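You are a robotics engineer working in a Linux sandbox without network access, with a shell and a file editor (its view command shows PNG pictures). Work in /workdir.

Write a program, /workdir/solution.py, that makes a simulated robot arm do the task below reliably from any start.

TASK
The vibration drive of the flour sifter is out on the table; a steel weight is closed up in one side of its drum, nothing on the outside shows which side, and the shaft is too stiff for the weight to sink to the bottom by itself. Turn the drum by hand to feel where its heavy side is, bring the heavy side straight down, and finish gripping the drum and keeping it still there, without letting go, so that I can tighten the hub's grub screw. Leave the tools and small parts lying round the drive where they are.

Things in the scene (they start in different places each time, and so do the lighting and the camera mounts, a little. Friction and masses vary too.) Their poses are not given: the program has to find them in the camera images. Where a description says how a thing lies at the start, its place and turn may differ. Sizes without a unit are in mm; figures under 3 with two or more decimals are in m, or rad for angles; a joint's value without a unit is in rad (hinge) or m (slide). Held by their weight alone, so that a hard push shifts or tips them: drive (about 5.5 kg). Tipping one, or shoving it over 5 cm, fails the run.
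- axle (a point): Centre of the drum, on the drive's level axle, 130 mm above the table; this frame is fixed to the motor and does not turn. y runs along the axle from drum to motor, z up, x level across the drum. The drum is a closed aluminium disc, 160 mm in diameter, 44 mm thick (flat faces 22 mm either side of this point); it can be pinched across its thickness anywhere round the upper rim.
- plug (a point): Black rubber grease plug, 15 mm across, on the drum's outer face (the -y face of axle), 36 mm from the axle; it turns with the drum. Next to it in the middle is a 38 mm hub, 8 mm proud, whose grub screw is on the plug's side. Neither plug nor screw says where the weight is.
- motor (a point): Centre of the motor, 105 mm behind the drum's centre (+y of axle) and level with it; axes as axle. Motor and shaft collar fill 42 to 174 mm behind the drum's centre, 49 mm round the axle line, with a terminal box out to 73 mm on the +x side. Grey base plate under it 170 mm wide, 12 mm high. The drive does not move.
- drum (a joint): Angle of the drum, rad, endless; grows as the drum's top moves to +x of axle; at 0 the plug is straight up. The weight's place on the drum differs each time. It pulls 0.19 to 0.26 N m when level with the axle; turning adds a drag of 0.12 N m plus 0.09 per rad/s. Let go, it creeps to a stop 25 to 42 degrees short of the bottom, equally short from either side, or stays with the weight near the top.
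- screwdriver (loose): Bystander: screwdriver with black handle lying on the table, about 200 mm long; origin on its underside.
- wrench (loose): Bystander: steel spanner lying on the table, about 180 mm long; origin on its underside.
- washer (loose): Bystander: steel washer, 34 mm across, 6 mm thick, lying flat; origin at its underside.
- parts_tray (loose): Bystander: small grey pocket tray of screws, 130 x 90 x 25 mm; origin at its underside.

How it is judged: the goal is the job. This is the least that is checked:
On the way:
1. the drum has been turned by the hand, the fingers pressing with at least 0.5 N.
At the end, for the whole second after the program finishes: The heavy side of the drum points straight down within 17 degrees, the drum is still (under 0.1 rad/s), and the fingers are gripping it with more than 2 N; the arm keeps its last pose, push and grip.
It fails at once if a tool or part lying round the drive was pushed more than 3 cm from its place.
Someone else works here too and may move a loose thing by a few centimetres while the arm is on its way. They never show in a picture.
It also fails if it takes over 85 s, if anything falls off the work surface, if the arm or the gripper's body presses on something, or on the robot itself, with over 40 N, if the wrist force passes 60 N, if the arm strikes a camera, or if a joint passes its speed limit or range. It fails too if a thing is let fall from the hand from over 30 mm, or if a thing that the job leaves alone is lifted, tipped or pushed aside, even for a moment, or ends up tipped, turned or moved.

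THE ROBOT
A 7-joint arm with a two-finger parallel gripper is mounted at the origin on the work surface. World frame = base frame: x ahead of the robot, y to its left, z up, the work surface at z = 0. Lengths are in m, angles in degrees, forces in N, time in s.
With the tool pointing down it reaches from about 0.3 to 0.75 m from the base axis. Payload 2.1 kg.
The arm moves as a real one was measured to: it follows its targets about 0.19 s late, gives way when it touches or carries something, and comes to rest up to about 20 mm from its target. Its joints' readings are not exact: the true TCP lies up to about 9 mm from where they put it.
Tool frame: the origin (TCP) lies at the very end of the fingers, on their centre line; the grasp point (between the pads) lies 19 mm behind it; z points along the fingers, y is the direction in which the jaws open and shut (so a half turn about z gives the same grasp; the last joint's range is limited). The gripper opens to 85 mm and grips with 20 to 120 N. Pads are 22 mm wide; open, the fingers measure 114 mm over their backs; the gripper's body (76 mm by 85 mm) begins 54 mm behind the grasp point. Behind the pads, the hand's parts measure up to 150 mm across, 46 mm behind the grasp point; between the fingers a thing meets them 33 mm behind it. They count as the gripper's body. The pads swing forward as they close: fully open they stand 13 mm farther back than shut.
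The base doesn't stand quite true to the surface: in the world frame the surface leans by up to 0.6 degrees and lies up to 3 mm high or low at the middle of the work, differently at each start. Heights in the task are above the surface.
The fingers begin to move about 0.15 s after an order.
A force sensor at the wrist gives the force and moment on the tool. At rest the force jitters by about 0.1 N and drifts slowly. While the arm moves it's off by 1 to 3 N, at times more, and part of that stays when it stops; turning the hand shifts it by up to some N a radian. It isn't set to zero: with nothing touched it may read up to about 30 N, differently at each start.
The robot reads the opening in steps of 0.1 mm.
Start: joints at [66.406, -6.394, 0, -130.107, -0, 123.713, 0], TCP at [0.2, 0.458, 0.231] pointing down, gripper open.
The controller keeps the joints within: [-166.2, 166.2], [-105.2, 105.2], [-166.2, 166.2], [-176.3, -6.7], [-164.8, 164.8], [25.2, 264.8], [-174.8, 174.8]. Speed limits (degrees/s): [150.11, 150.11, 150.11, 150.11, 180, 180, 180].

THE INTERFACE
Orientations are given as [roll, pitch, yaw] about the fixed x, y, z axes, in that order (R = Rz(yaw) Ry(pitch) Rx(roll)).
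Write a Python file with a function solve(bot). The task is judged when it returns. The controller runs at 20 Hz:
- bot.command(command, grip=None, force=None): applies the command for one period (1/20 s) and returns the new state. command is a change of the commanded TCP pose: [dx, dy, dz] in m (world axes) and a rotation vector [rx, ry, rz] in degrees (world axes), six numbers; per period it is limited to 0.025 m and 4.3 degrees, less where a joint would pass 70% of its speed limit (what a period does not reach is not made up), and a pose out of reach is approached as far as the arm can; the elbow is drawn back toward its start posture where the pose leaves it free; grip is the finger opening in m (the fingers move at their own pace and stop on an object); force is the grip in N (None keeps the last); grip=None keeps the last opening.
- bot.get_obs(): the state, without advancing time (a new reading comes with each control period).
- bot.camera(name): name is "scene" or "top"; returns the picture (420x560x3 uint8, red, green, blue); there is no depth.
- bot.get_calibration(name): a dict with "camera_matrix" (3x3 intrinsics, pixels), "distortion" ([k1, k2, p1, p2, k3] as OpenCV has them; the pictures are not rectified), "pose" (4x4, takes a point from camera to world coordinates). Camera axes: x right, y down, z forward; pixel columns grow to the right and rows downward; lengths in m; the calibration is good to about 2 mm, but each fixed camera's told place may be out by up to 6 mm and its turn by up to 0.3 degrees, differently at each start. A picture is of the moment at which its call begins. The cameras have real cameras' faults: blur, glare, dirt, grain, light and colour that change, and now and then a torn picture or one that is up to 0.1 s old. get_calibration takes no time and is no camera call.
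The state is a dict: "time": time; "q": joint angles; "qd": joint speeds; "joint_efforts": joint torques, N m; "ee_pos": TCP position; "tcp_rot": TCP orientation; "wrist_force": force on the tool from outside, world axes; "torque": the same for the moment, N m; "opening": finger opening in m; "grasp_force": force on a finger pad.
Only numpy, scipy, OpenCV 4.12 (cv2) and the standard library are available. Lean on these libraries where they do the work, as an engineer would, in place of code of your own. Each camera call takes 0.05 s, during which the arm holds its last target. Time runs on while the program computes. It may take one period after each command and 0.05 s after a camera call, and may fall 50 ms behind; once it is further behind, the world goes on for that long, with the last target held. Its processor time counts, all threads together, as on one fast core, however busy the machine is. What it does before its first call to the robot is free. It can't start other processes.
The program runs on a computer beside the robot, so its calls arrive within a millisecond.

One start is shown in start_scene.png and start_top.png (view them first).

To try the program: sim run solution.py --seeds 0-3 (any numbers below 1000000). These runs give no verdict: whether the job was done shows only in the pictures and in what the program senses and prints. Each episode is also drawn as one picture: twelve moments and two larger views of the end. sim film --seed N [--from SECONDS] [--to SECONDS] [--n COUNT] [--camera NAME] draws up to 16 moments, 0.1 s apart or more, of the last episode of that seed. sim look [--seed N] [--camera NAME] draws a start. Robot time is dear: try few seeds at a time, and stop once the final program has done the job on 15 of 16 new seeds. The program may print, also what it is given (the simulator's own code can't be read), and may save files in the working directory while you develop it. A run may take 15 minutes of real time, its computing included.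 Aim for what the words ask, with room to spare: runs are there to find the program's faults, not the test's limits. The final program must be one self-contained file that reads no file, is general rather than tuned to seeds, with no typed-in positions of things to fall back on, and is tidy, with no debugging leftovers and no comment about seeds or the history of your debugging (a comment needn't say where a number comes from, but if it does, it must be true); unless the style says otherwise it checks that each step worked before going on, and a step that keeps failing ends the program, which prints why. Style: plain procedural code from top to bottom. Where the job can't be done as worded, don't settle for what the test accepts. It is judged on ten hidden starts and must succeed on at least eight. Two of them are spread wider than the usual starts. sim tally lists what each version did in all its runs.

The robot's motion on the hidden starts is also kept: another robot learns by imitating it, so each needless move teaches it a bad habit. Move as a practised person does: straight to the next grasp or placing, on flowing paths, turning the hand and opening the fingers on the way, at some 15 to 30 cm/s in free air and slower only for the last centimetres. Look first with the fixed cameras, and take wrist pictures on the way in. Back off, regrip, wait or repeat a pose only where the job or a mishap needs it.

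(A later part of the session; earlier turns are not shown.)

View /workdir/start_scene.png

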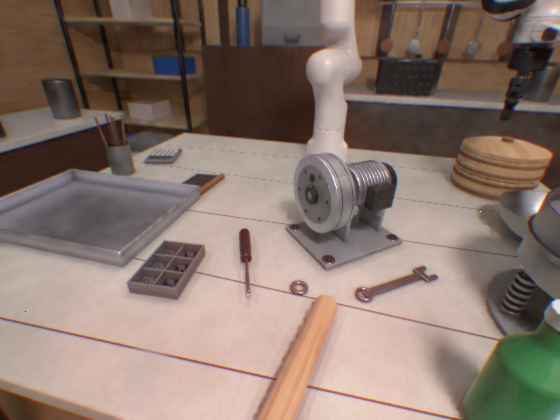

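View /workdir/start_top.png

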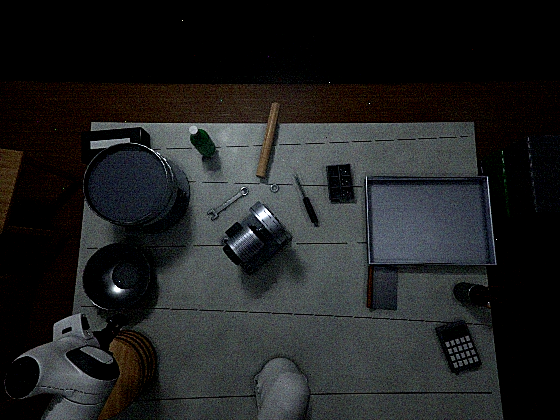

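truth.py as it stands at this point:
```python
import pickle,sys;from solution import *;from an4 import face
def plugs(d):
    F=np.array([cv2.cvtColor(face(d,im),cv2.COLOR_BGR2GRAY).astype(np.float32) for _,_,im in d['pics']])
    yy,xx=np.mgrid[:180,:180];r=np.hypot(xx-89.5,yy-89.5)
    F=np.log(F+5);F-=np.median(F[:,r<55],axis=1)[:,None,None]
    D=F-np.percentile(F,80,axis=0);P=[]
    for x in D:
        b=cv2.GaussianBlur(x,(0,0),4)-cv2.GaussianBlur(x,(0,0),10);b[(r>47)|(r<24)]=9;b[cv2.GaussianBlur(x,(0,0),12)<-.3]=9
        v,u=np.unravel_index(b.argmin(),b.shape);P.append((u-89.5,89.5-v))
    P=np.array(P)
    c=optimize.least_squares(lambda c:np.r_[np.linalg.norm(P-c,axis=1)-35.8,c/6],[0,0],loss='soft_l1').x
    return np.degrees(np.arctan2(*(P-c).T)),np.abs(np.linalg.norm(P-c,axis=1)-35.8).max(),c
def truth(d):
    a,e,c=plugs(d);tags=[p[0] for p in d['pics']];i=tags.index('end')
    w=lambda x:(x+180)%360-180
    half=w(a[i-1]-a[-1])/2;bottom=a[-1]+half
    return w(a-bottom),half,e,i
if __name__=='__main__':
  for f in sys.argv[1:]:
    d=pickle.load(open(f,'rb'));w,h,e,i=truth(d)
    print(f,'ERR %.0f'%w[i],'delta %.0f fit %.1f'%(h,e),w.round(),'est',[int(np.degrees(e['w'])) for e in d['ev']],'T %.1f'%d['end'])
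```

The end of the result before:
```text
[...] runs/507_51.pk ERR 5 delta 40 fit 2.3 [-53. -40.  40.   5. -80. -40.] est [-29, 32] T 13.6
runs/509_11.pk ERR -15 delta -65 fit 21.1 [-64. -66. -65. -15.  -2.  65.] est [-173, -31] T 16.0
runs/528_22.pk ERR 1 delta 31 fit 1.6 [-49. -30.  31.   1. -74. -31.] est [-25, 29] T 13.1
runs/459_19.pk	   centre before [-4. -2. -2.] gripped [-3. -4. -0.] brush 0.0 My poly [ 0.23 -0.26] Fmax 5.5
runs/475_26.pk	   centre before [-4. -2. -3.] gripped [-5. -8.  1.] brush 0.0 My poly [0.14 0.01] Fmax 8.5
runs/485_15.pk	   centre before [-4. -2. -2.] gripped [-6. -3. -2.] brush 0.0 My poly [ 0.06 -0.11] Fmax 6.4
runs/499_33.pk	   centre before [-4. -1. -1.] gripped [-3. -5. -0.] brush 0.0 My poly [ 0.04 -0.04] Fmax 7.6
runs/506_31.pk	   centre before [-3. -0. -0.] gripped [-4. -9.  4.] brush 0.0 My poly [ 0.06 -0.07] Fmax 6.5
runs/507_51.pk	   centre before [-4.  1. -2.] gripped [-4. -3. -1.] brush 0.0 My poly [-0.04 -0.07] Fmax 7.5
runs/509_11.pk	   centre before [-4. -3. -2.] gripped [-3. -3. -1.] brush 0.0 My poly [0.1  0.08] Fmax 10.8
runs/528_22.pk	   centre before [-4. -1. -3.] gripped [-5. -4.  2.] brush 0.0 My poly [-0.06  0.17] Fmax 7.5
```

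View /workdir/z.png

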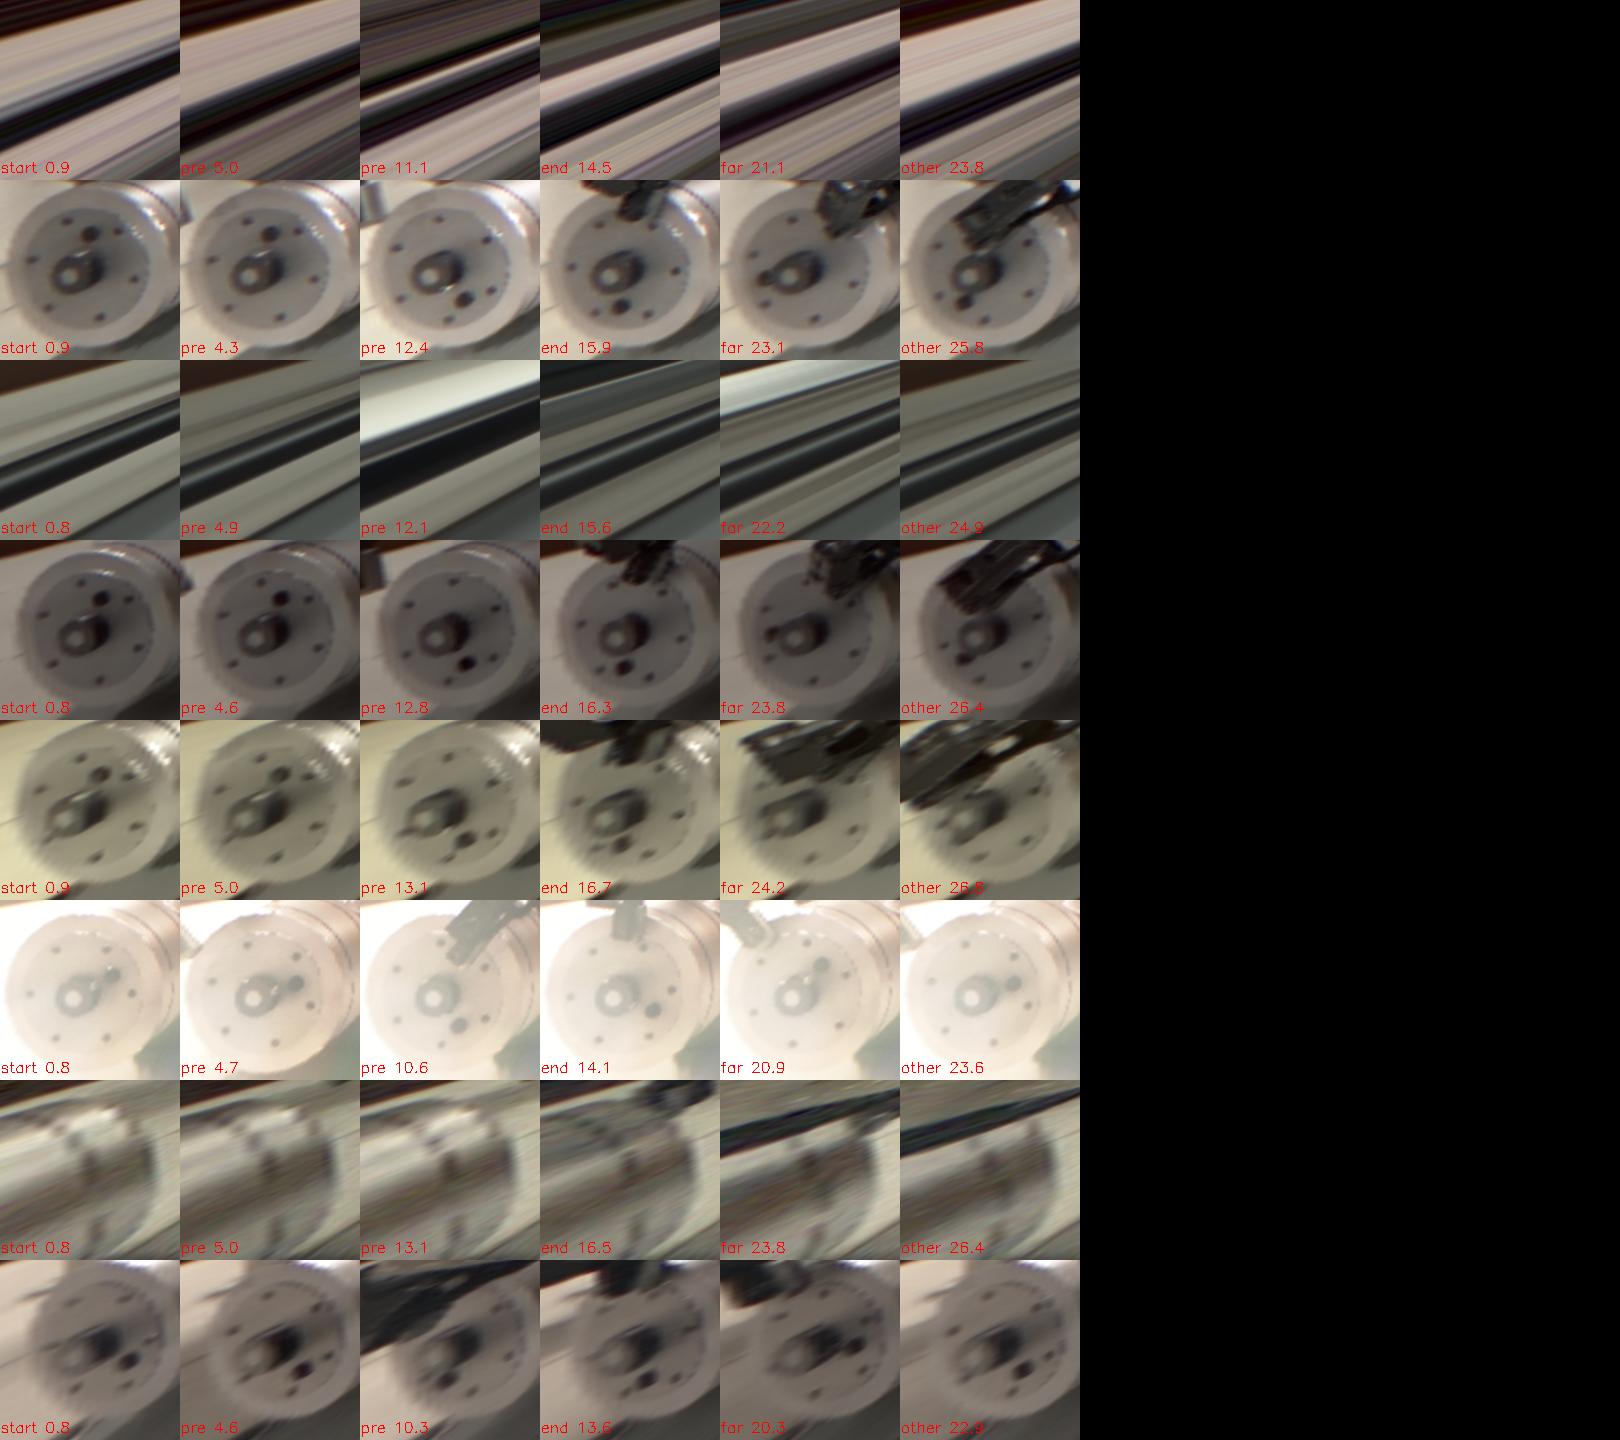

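```bash
cd /workdir; mkdir -p final; mv runs/* final; sim run dev.py --seeds 208-215 | grep -v "drawn\|printed";  python3 truth.py runs/*; python3 an4.py runs/*; cp runs/* final; python3 - <<'E'
import pickle,glob,numpy as np
for f in sorted(glob.glob('final/*')):
    d=pickle.load(open(f,'rb'));L=[l for l in d['log'] if d['end']-.05<l['time']<d['end']+.55]
    print(f,'end speed %.3f grip %.0f'%(np.abs(np.diff([l['tilt'] for l in L])).max()/.05,min(l['grasp_force'] for l in L)),'brush',max(l['grasp_force'] for l in d['log'] if l['opening']>.08))
E
sim run solution.py --seeds 208,213; sim tally
```

View /workdir/z.png

```text
seed 208: ran (24.62 s, 0.52 s of it while the program computed)
  peaks (forces smoothed over 0.04 s; joint_speed as a share of its limit): {'wrist_N': 9.36, 'joint_speed': 0.38}
    place [0.525 0.017 0.438]
    t=5.6 stroke -33..44 start w=-31 sd 6.8
    t=11.2 stroke 44..11 start w=33 sd 3.9
    Holding the drum, heavy side down (estimate -1 degrees).
    done at 13.3167
    FRESH FEEL of end angle 26 sd 17
seed 209: ran (27.06 s, 0.51 s of it while the program computed)
  peaks (forces smoothed over 0.04 s; joint_speed as a share of its limit): {'wrist_N': 9.95, 'joint_speed': 0.39}
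    place [0.481 0.015 0.101]
    t=5.4 stroke -26..48 start w=-156 sd 9.3
    t=13.5 stroke -16..19 start w=-33 sd 4.5
    Holding the drum, heavy side down (estimate +2 degrees).
    done at 15.6083
    FRESH FEEL of end angle 1 sd 12
seed 210: ran (28.09 s, 0.49 s of it while the program computed)
  peaks (forces smoothed over 0.04 s; joint_speed as a share of its limit): {'wrist_N': 9.78, 'joint_speed': 0.37}
    place [ 0.498 -0.08   0.325]
    t=5.8 stroke -34..45 start w=179 sd 15.1
    t=14.0 stroke -16..19 start w=-34 sd 4.6
    Holding the drum, heavy side down (estimate +2 degrees).
    done at 16.1917
    FRESH FEEL of end angle 7 sd 14
seed 211: ran (24.83 s, 0.48 s of it while the program computed)
  peaks (forces smoothed over 0.04 s; joint_speed as a share of its limit): {'wrist_N': 8.4, 'joint_speed': 0.33}
    place [ 0.51  -0.023  0.822]
    t=5.7 stroke -40..39 start w=-30 sd 6.6
    t=11.4 stroke 39..7 start w=33 sd 4.1
    Holding the drum, heavy side down (estimate +1 degrees).
    done at 13.5333
    FRESH FEEL of end angle -14 sd 19
seed 212: ran (25.71 s, 0.51 s of it while the program computed)
  peaks (forces smoothed over 0.04 s; joint_speed as a share of its limit): {'wrist_N': 9.24, 'joint_speed': 0.39}
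    place [ 0.533 -0.028  0.382]
    t=5.8 stroke -33..43 start w=-20 sd 21.2
    t=12.4 stroke 43..9 start w=34 sd 4.1
    Holding the drum, heavy side down (estimate +0 degrees).
    done at 14.4583
    FRESH FEEL of end angle 24 sd 13
seed 213: ran (26.05 s, 0.4 s of it while the program computed)
  peaks (forces smoothed over 0.04 s; joint_speed as a share of its limit): {'wrist_N': 9.78, 'joint_speed': 0.32}
    place [ 0.505 -0.005  0.693]
    t=5.5 stroke -38..41 start w=28 sd 8.3
    t=12.7 stroke 41..9 start w=31 sd 4.5
    Holding the drum, heavy side down (estimate -0 degrees).
    done at 14.75
    FRESH FEEL of end angle -38 sd 22
seed 214: ran (22.92 s, 0.53 s of it while the program computed)
  peaks (forces smoothed over 0.04 s; joint_speed as a share of its limit): {'wrist_N': 8.18, 'joint_speed': 0.31}
    place [0.431 0.089 0.266]
    t=5.0 stroke -18..48 start w=-31 sd 7.3
    t=10.1 stroke 47..17 start w=29 sd 3.4
    Holding the drum, heavy side down (estimate -2 degrees).
    done at 12.125
    FRESH FEEL of end angle -4 sd 17
seed 215: ran (23.17 s, 0.47 s of it while the program computed)
  peaks (forces smoothed over 0.04 s; joint_speed as a share of its limit): {'wrist_N': 8.73, 'joint_speed': 0.41}
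    place [0.547 0.03  0.102]
    t=5.5 stroke -26..36 start w=-28 sd 9.3
    t=10.5 stroke 36..6 start w=28 sd 3.2
    Holding the drum, heavy side down (estimate -1 degrees).
    done at 12.475
    FRESH FEEL of end angle -7 sd 24
8 run
runs/431_15.pk ERR 71 delta -38 fit 10.7 [ 33.  38. -38.  71.   8.  38.] est [-31, 28] T 12.1
runs/480_5.pk ERR 13 delta 40 fit 11.5 [ 45.  13.  40.  13.   3. -40.] est [-156, -33] T 15.6
runs/498_18.pk ERR -95 delta 47 fit 12.1 [-90. -90.  47. -95.  40. -47.] est [178, -33] T 16.2
runs/505_39.pk ERR -2 delta 29 fit 0.8 [ 40.  28.  29.  -2. -80. -29.] est [27, 31] T 14.8
runs/509_47.pk ERR 6 delta 39 fit 3.8 [-43. -36.  39.   6. -76. -39.] est [-30, 32] T 13.5
runs/525_25.pk ERR 4 delta 39 fit 0.8 [-49. -38.  39.   4. -72. -39.] est [-31, 32] T 13.3
runs/532_21.pk ERR 107 delta -78 fit 7.3 [ -3.  81. -78. 107.  61.  78.] est [-19, 34] T 14.5
runs/546_5.pk ERR 40 delta -74 fit 11.4 [-61.  82. -74.  40.  40.  74.] est [-27, 28] T 12.5
final/431_15.pk end speed 0.002 grip 49 brush 0.0
final/459_19.pk end speed 0.002 grip 49 brush 0.0
final/475_26.pk end speed 0.001 grip 48 brush 0.0
final/480_5.pk end speed 0.002 grip 50 brush 0.0
final/485_15.pk end speed 0.003 grip 50 brush 0.0
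final/498_18.pk end speed 0.001 grip 46 brush 0.0
final/499_33.pk end speed 0.002 grip 46 brush 0.0
final/505_39.pk end speed 0.003 grip 50 brush 0.0
final/506_31.pk end speed 0.001 grip 46 brush 0.0
final/507_51.pk end speed 0.002 grip 49 brush 0.0
final/509_11.pk end speed 0.002 grip 47 brush 0.0
final/509_47.pk end speed 0.004 grip 50 brush 0.0
final/525_25.pk end speed 0.003 grip 50 brush 0.0
final/528_22.pk end speed 0.003 grip 50 brush 0.0
final/532_21.pk end speed 0.003 grip 50 brush 0.0
final/546_5.pk end speed 0.001 grip 50 brush 0.0
seed 208: ran (14.47 s, 0.52 s of it while the program computed)
  peaks (forces smoothed over 0.04 s; joint_speed as a share of its limit): {'wrist_N': 9.34, 'joint_speed': 0.39}
  printed:
    Holding the drum, heavy side down (estimate -1 degrees).
seed 213: ran (16.12 s, 0.62 s of it while the program computed)
  peaks (forces smoothed over 0.04 s; joint_speed as a share of its limit): {'wrist_N': 9.11, 'joint_speed': 0.28}
  printed:
    Holding the drum, heavy side down (estimate +0 degrees).
seed 208 drawn, picture: /workdir/pics/film_65_208.png
seed 213 drawn, picture: /workdir/pics/film_65_213.png
2 run
version 1, grab.py: 2 runs, on seeds 0-1; peak wrist force 0 N, highest fall 0 mm, largest shift of a thing to be left alone 0 mm
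version 2, grab.py: 18 runs, on seeds 2-19; peak wrist force 0 N, highest fall 0 mm, largest shift of a thing to be left alone 0 mm
version 3, exp1.py: 1 runs, on seeds 4; peak wrist force 9 N, highest fall 0 mm, largest shift of a thing to be left alone 0 mm
version 4, exp2.py: 2 runs, on seeds 0-1; peak wrist force 16 N, highest fall 0 mm, largest shift of a thing to be left alone 13 mm
version 5, dev.py: 2 runs, on seeds 0-1; peak wrist force 12 N, highest fall 0 mm, largest shift of a thing to be left alone 0 mm
version 6, dev.py: 6 runs, on seeds 2-7; peak wrist force 12 N, highest fall 0 mm, largest shift of a thing to be left alone 0 mm
version 7, dev.py: 6 runs, on seeds 2,8-12; peak wrist force 12 N, highest fall 0 mm, largest shift of a thing to be left alone 0 mm
version 8, dev.py: 2 runs, on seeds 7,9; peak wrist force 18 N, highest fall 0 mm, largest shift of a thing to be left alone 0 mm
version 9, dev.py: 8 runs, on seeds 100-107; peak wrist force 14 N, highest fall 0 mm, largest shift of a thing to be left alone 0 mm
version 10, dev.py: 16 runs, on seeds 200-215; peak wrist force 11 N, highest fall 0 mm, largest shift of a thing to be left alone 0 mm
version 11, solution.py as it stands: 2 runs, on seeds 208,213; peak wrist force 9 N, highest fall 0 mm, largest shift of a thing to be left alone 0 mm
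```

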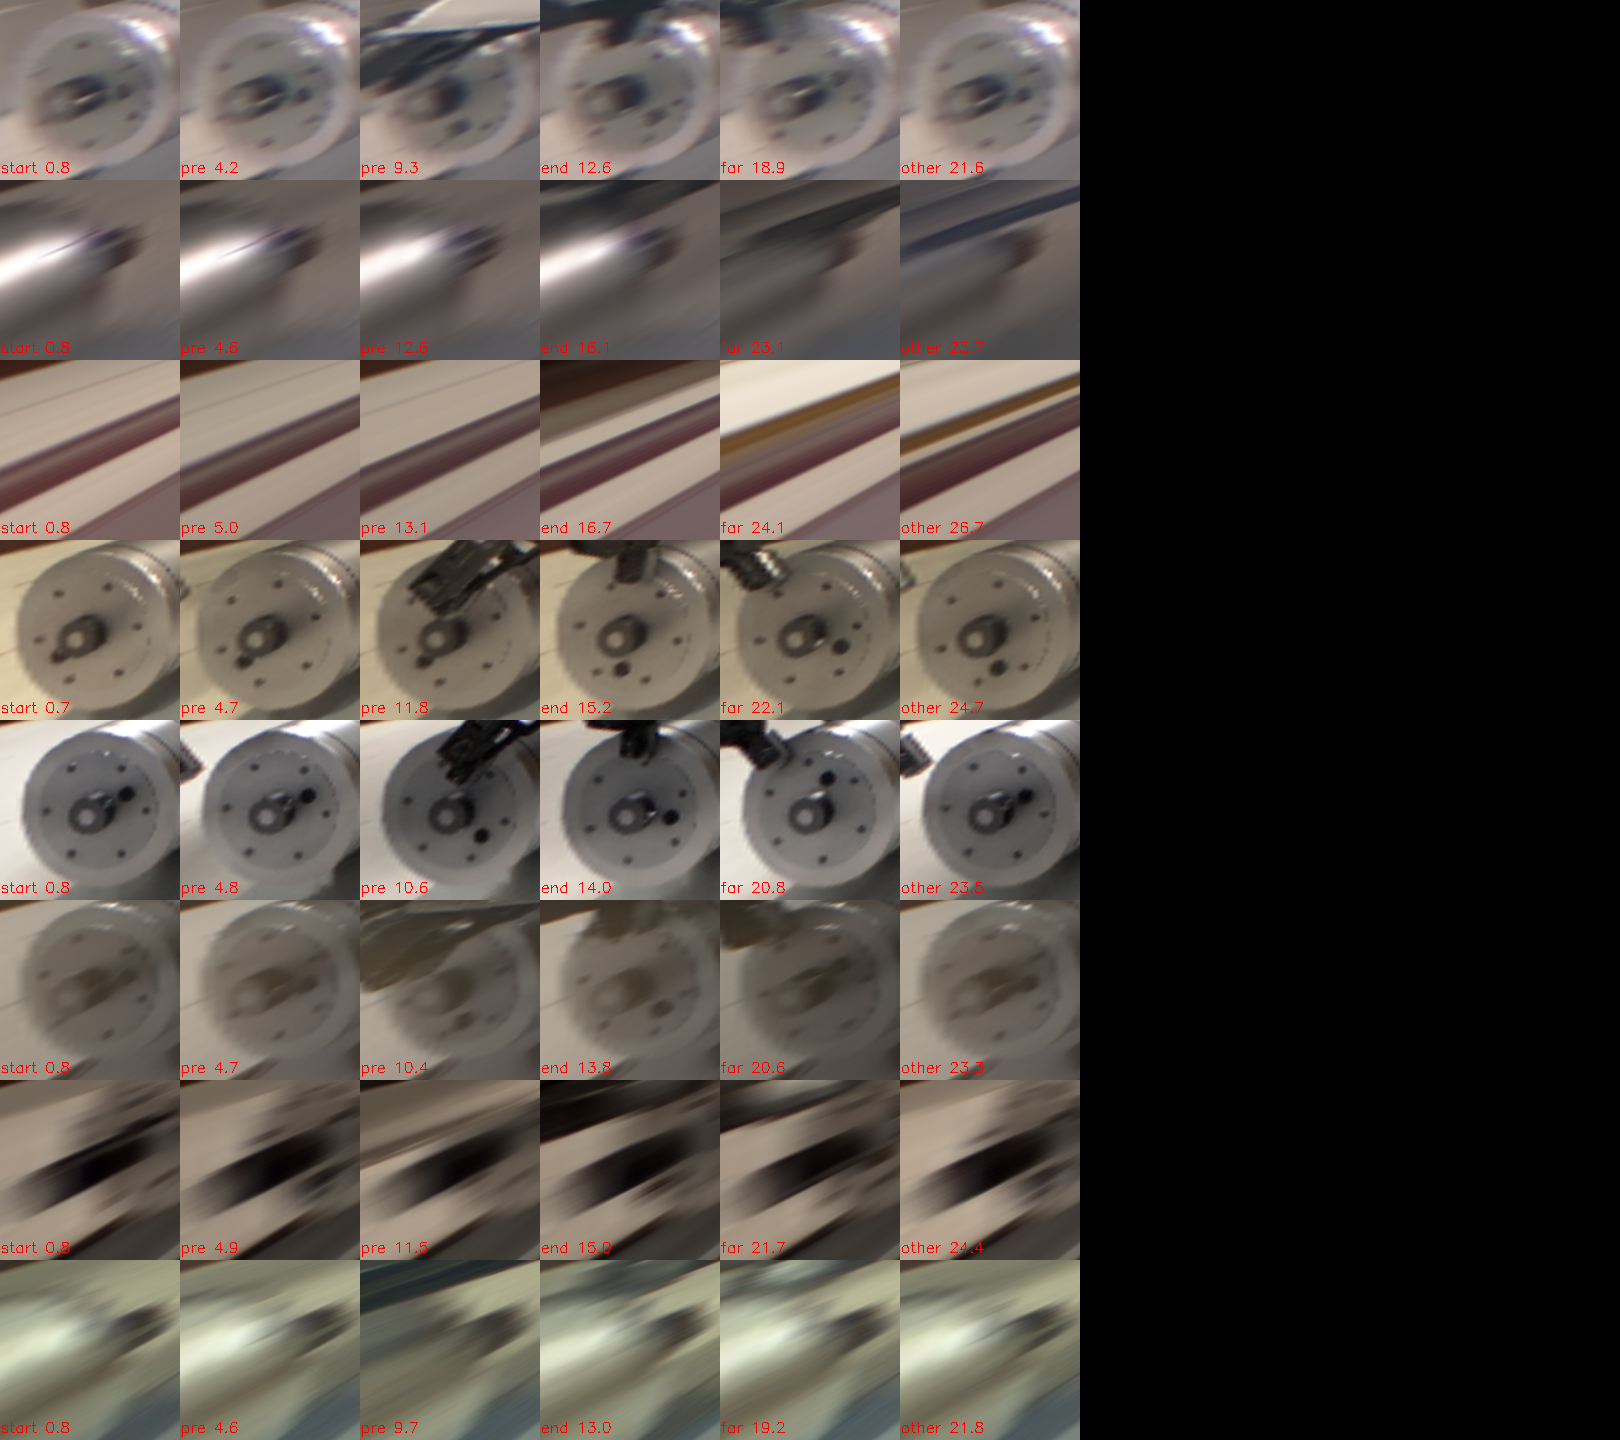

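View /workdir/pics/film_65_208.png

```bash
cd /workdir; mkdir -p dev; for f in *; do case $f in solution.py|start_*|pics|dev) ;; *) mv $f dev/;; esac; done; ls; tail -72 solution.py; grep -nE "seed|open\(|pickle" solution.py
```

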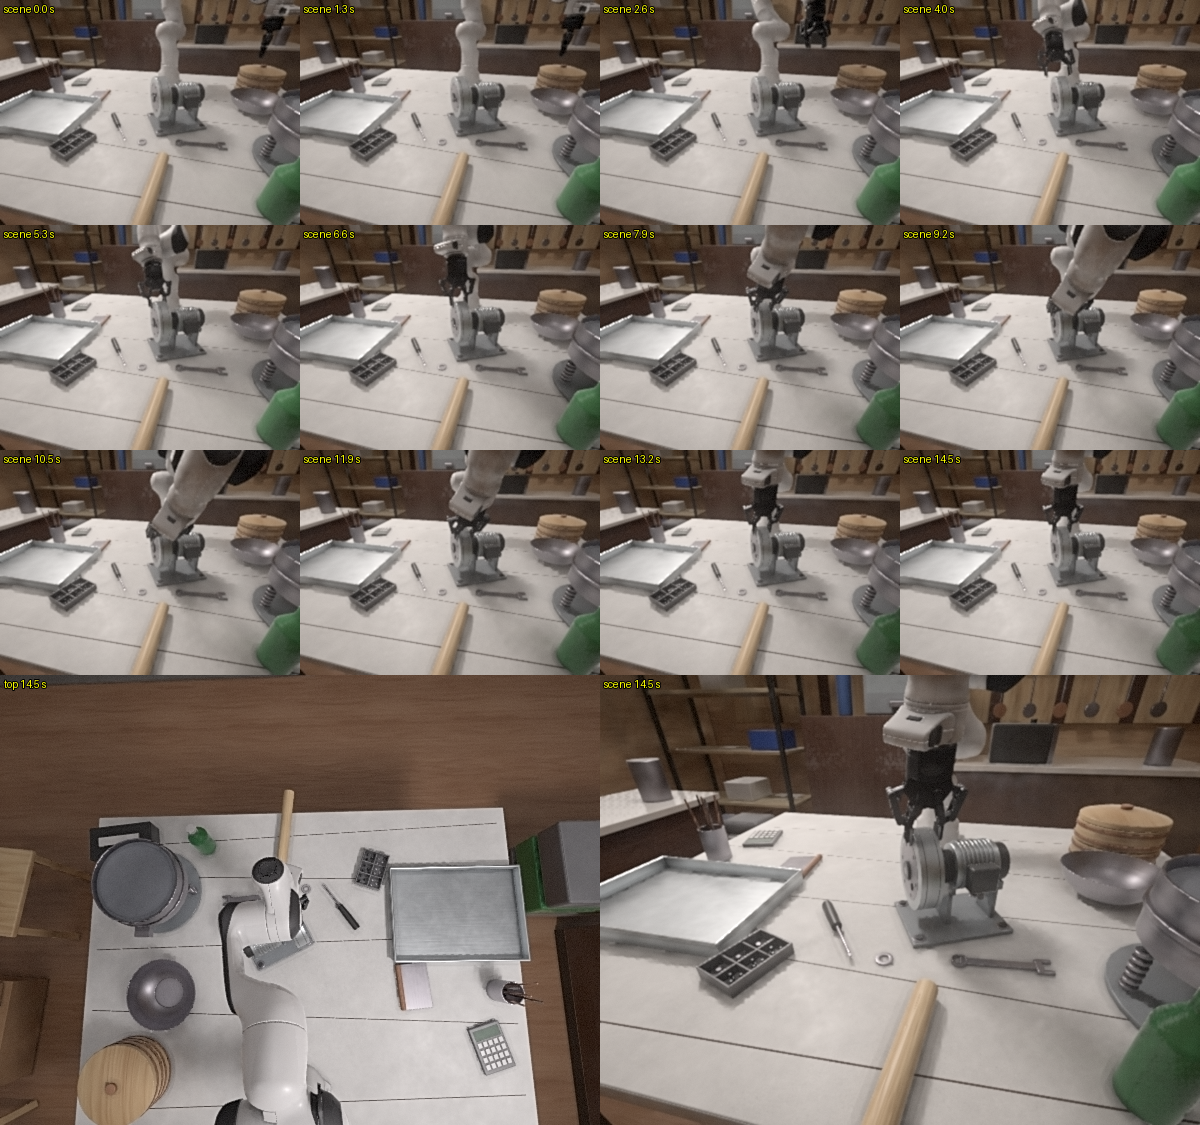

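```text
dev
pics
solution.py
start_scene.png
start_top.png

def wait_for_creep(bot, job, rest):
    """Wait until the drum should have all but reached its resting angle."""
    guesses = job["guesses"]
    for _ in range(round(CREEP_TIME / PERIOD)):
        if guesses["belief"] @ (np.abs(guesses["angle"] - rest) < np.radians(4)) > 0.96:
            return
        hold(bot, job, PERIOD)


# ---------------------------------------------------------------- the job

def bring_weight_down(bot):
    place = find_drive(bot)
    # A half turn gives the same pinch: take the frame whose x points away from the robot.
    place[2] = wrap(2 * place[2]) / 2
    centre, axes = axle_frame(place)
    state = bot.get_obs()
    job = {"state": state, "position": state["ee_pos"], "rotation": hand_rotation(state),
           "centre": centre, "axes": axes, "load": 0.0, "guesses": first_guesses()}
    guesses = job["guesses"]
    low, high = tilt_range(job)

    if not any(reach_rim(bot, job, low) for _ in range(3)):
        raise RuntimeError("the fingers keep landing on the rim")

    known, zero_slope = False, None
    for _ in range(MAX_GRIPS):
        free = hold(bot, job, 0.3)
        zero = hand_tilt(job), free
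        if not pinch(bot, job, free):
            raise RuntimeError("the fingers did not close on the drum")

        if known:
            for _ in range(2):
                angle = best_guess(guesses, guesses["angle"])[0]
                goal = hand_tilt(job) - angle - np.sign(angle) * TILT_SHORTFALL
                samples = turn(bot, job, np.clip(goal, low - 0.1, high) - job["tilt"], free)
                weigh_guesses(guesses, samples, zero, zero_slope)
                angle, known = best_guess(guesses, guesses["angle"])
                if not known:
                    break
                if abs(angle) < np.radians(5):
                    hold(bot, job, 0.3)
                    print(f"Holding the drum, heavy side down (estimate {np.degrees(angle):+.0f} degrees).")
                    return
            let_go(bot, job)
        else:
            samples = turn(bot, job, high - low, free)
            centre = turning_centre(job, samples)
            let_go(bot, job)
            zero_slope = (hold(bot, job, 0.4) - free) / (hand_tilt(job) - zero[0])
            weigh_guesses(guesses, samples, zero, zero_slope)

        # Take the next grip where the coming turn fits into the hand's range.
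        rest = creep(guesses, CREEP_TIME)
        angle, known = best_guess(guesses, rest)
        known = known and abs(angle) < high - low
        if not known:
            slide_round(bot, job, low, centre)
        elif not low < job["tilt"] - angle < high:
            tilt = np.clip(angle / 2, low + max(angle, 0), high + min(angle, 0))
            slide_round(bot, job, tilt, centre)
        wait_for_creep(bot, job, rest)
    raise RuntimeError("the heavy side could not be felt clearly")


def solve(bot):
    try:
        bring_weight_down(bot)
    except RuntimeError as reason:
        print(f"Stopped: {reason}.")
```

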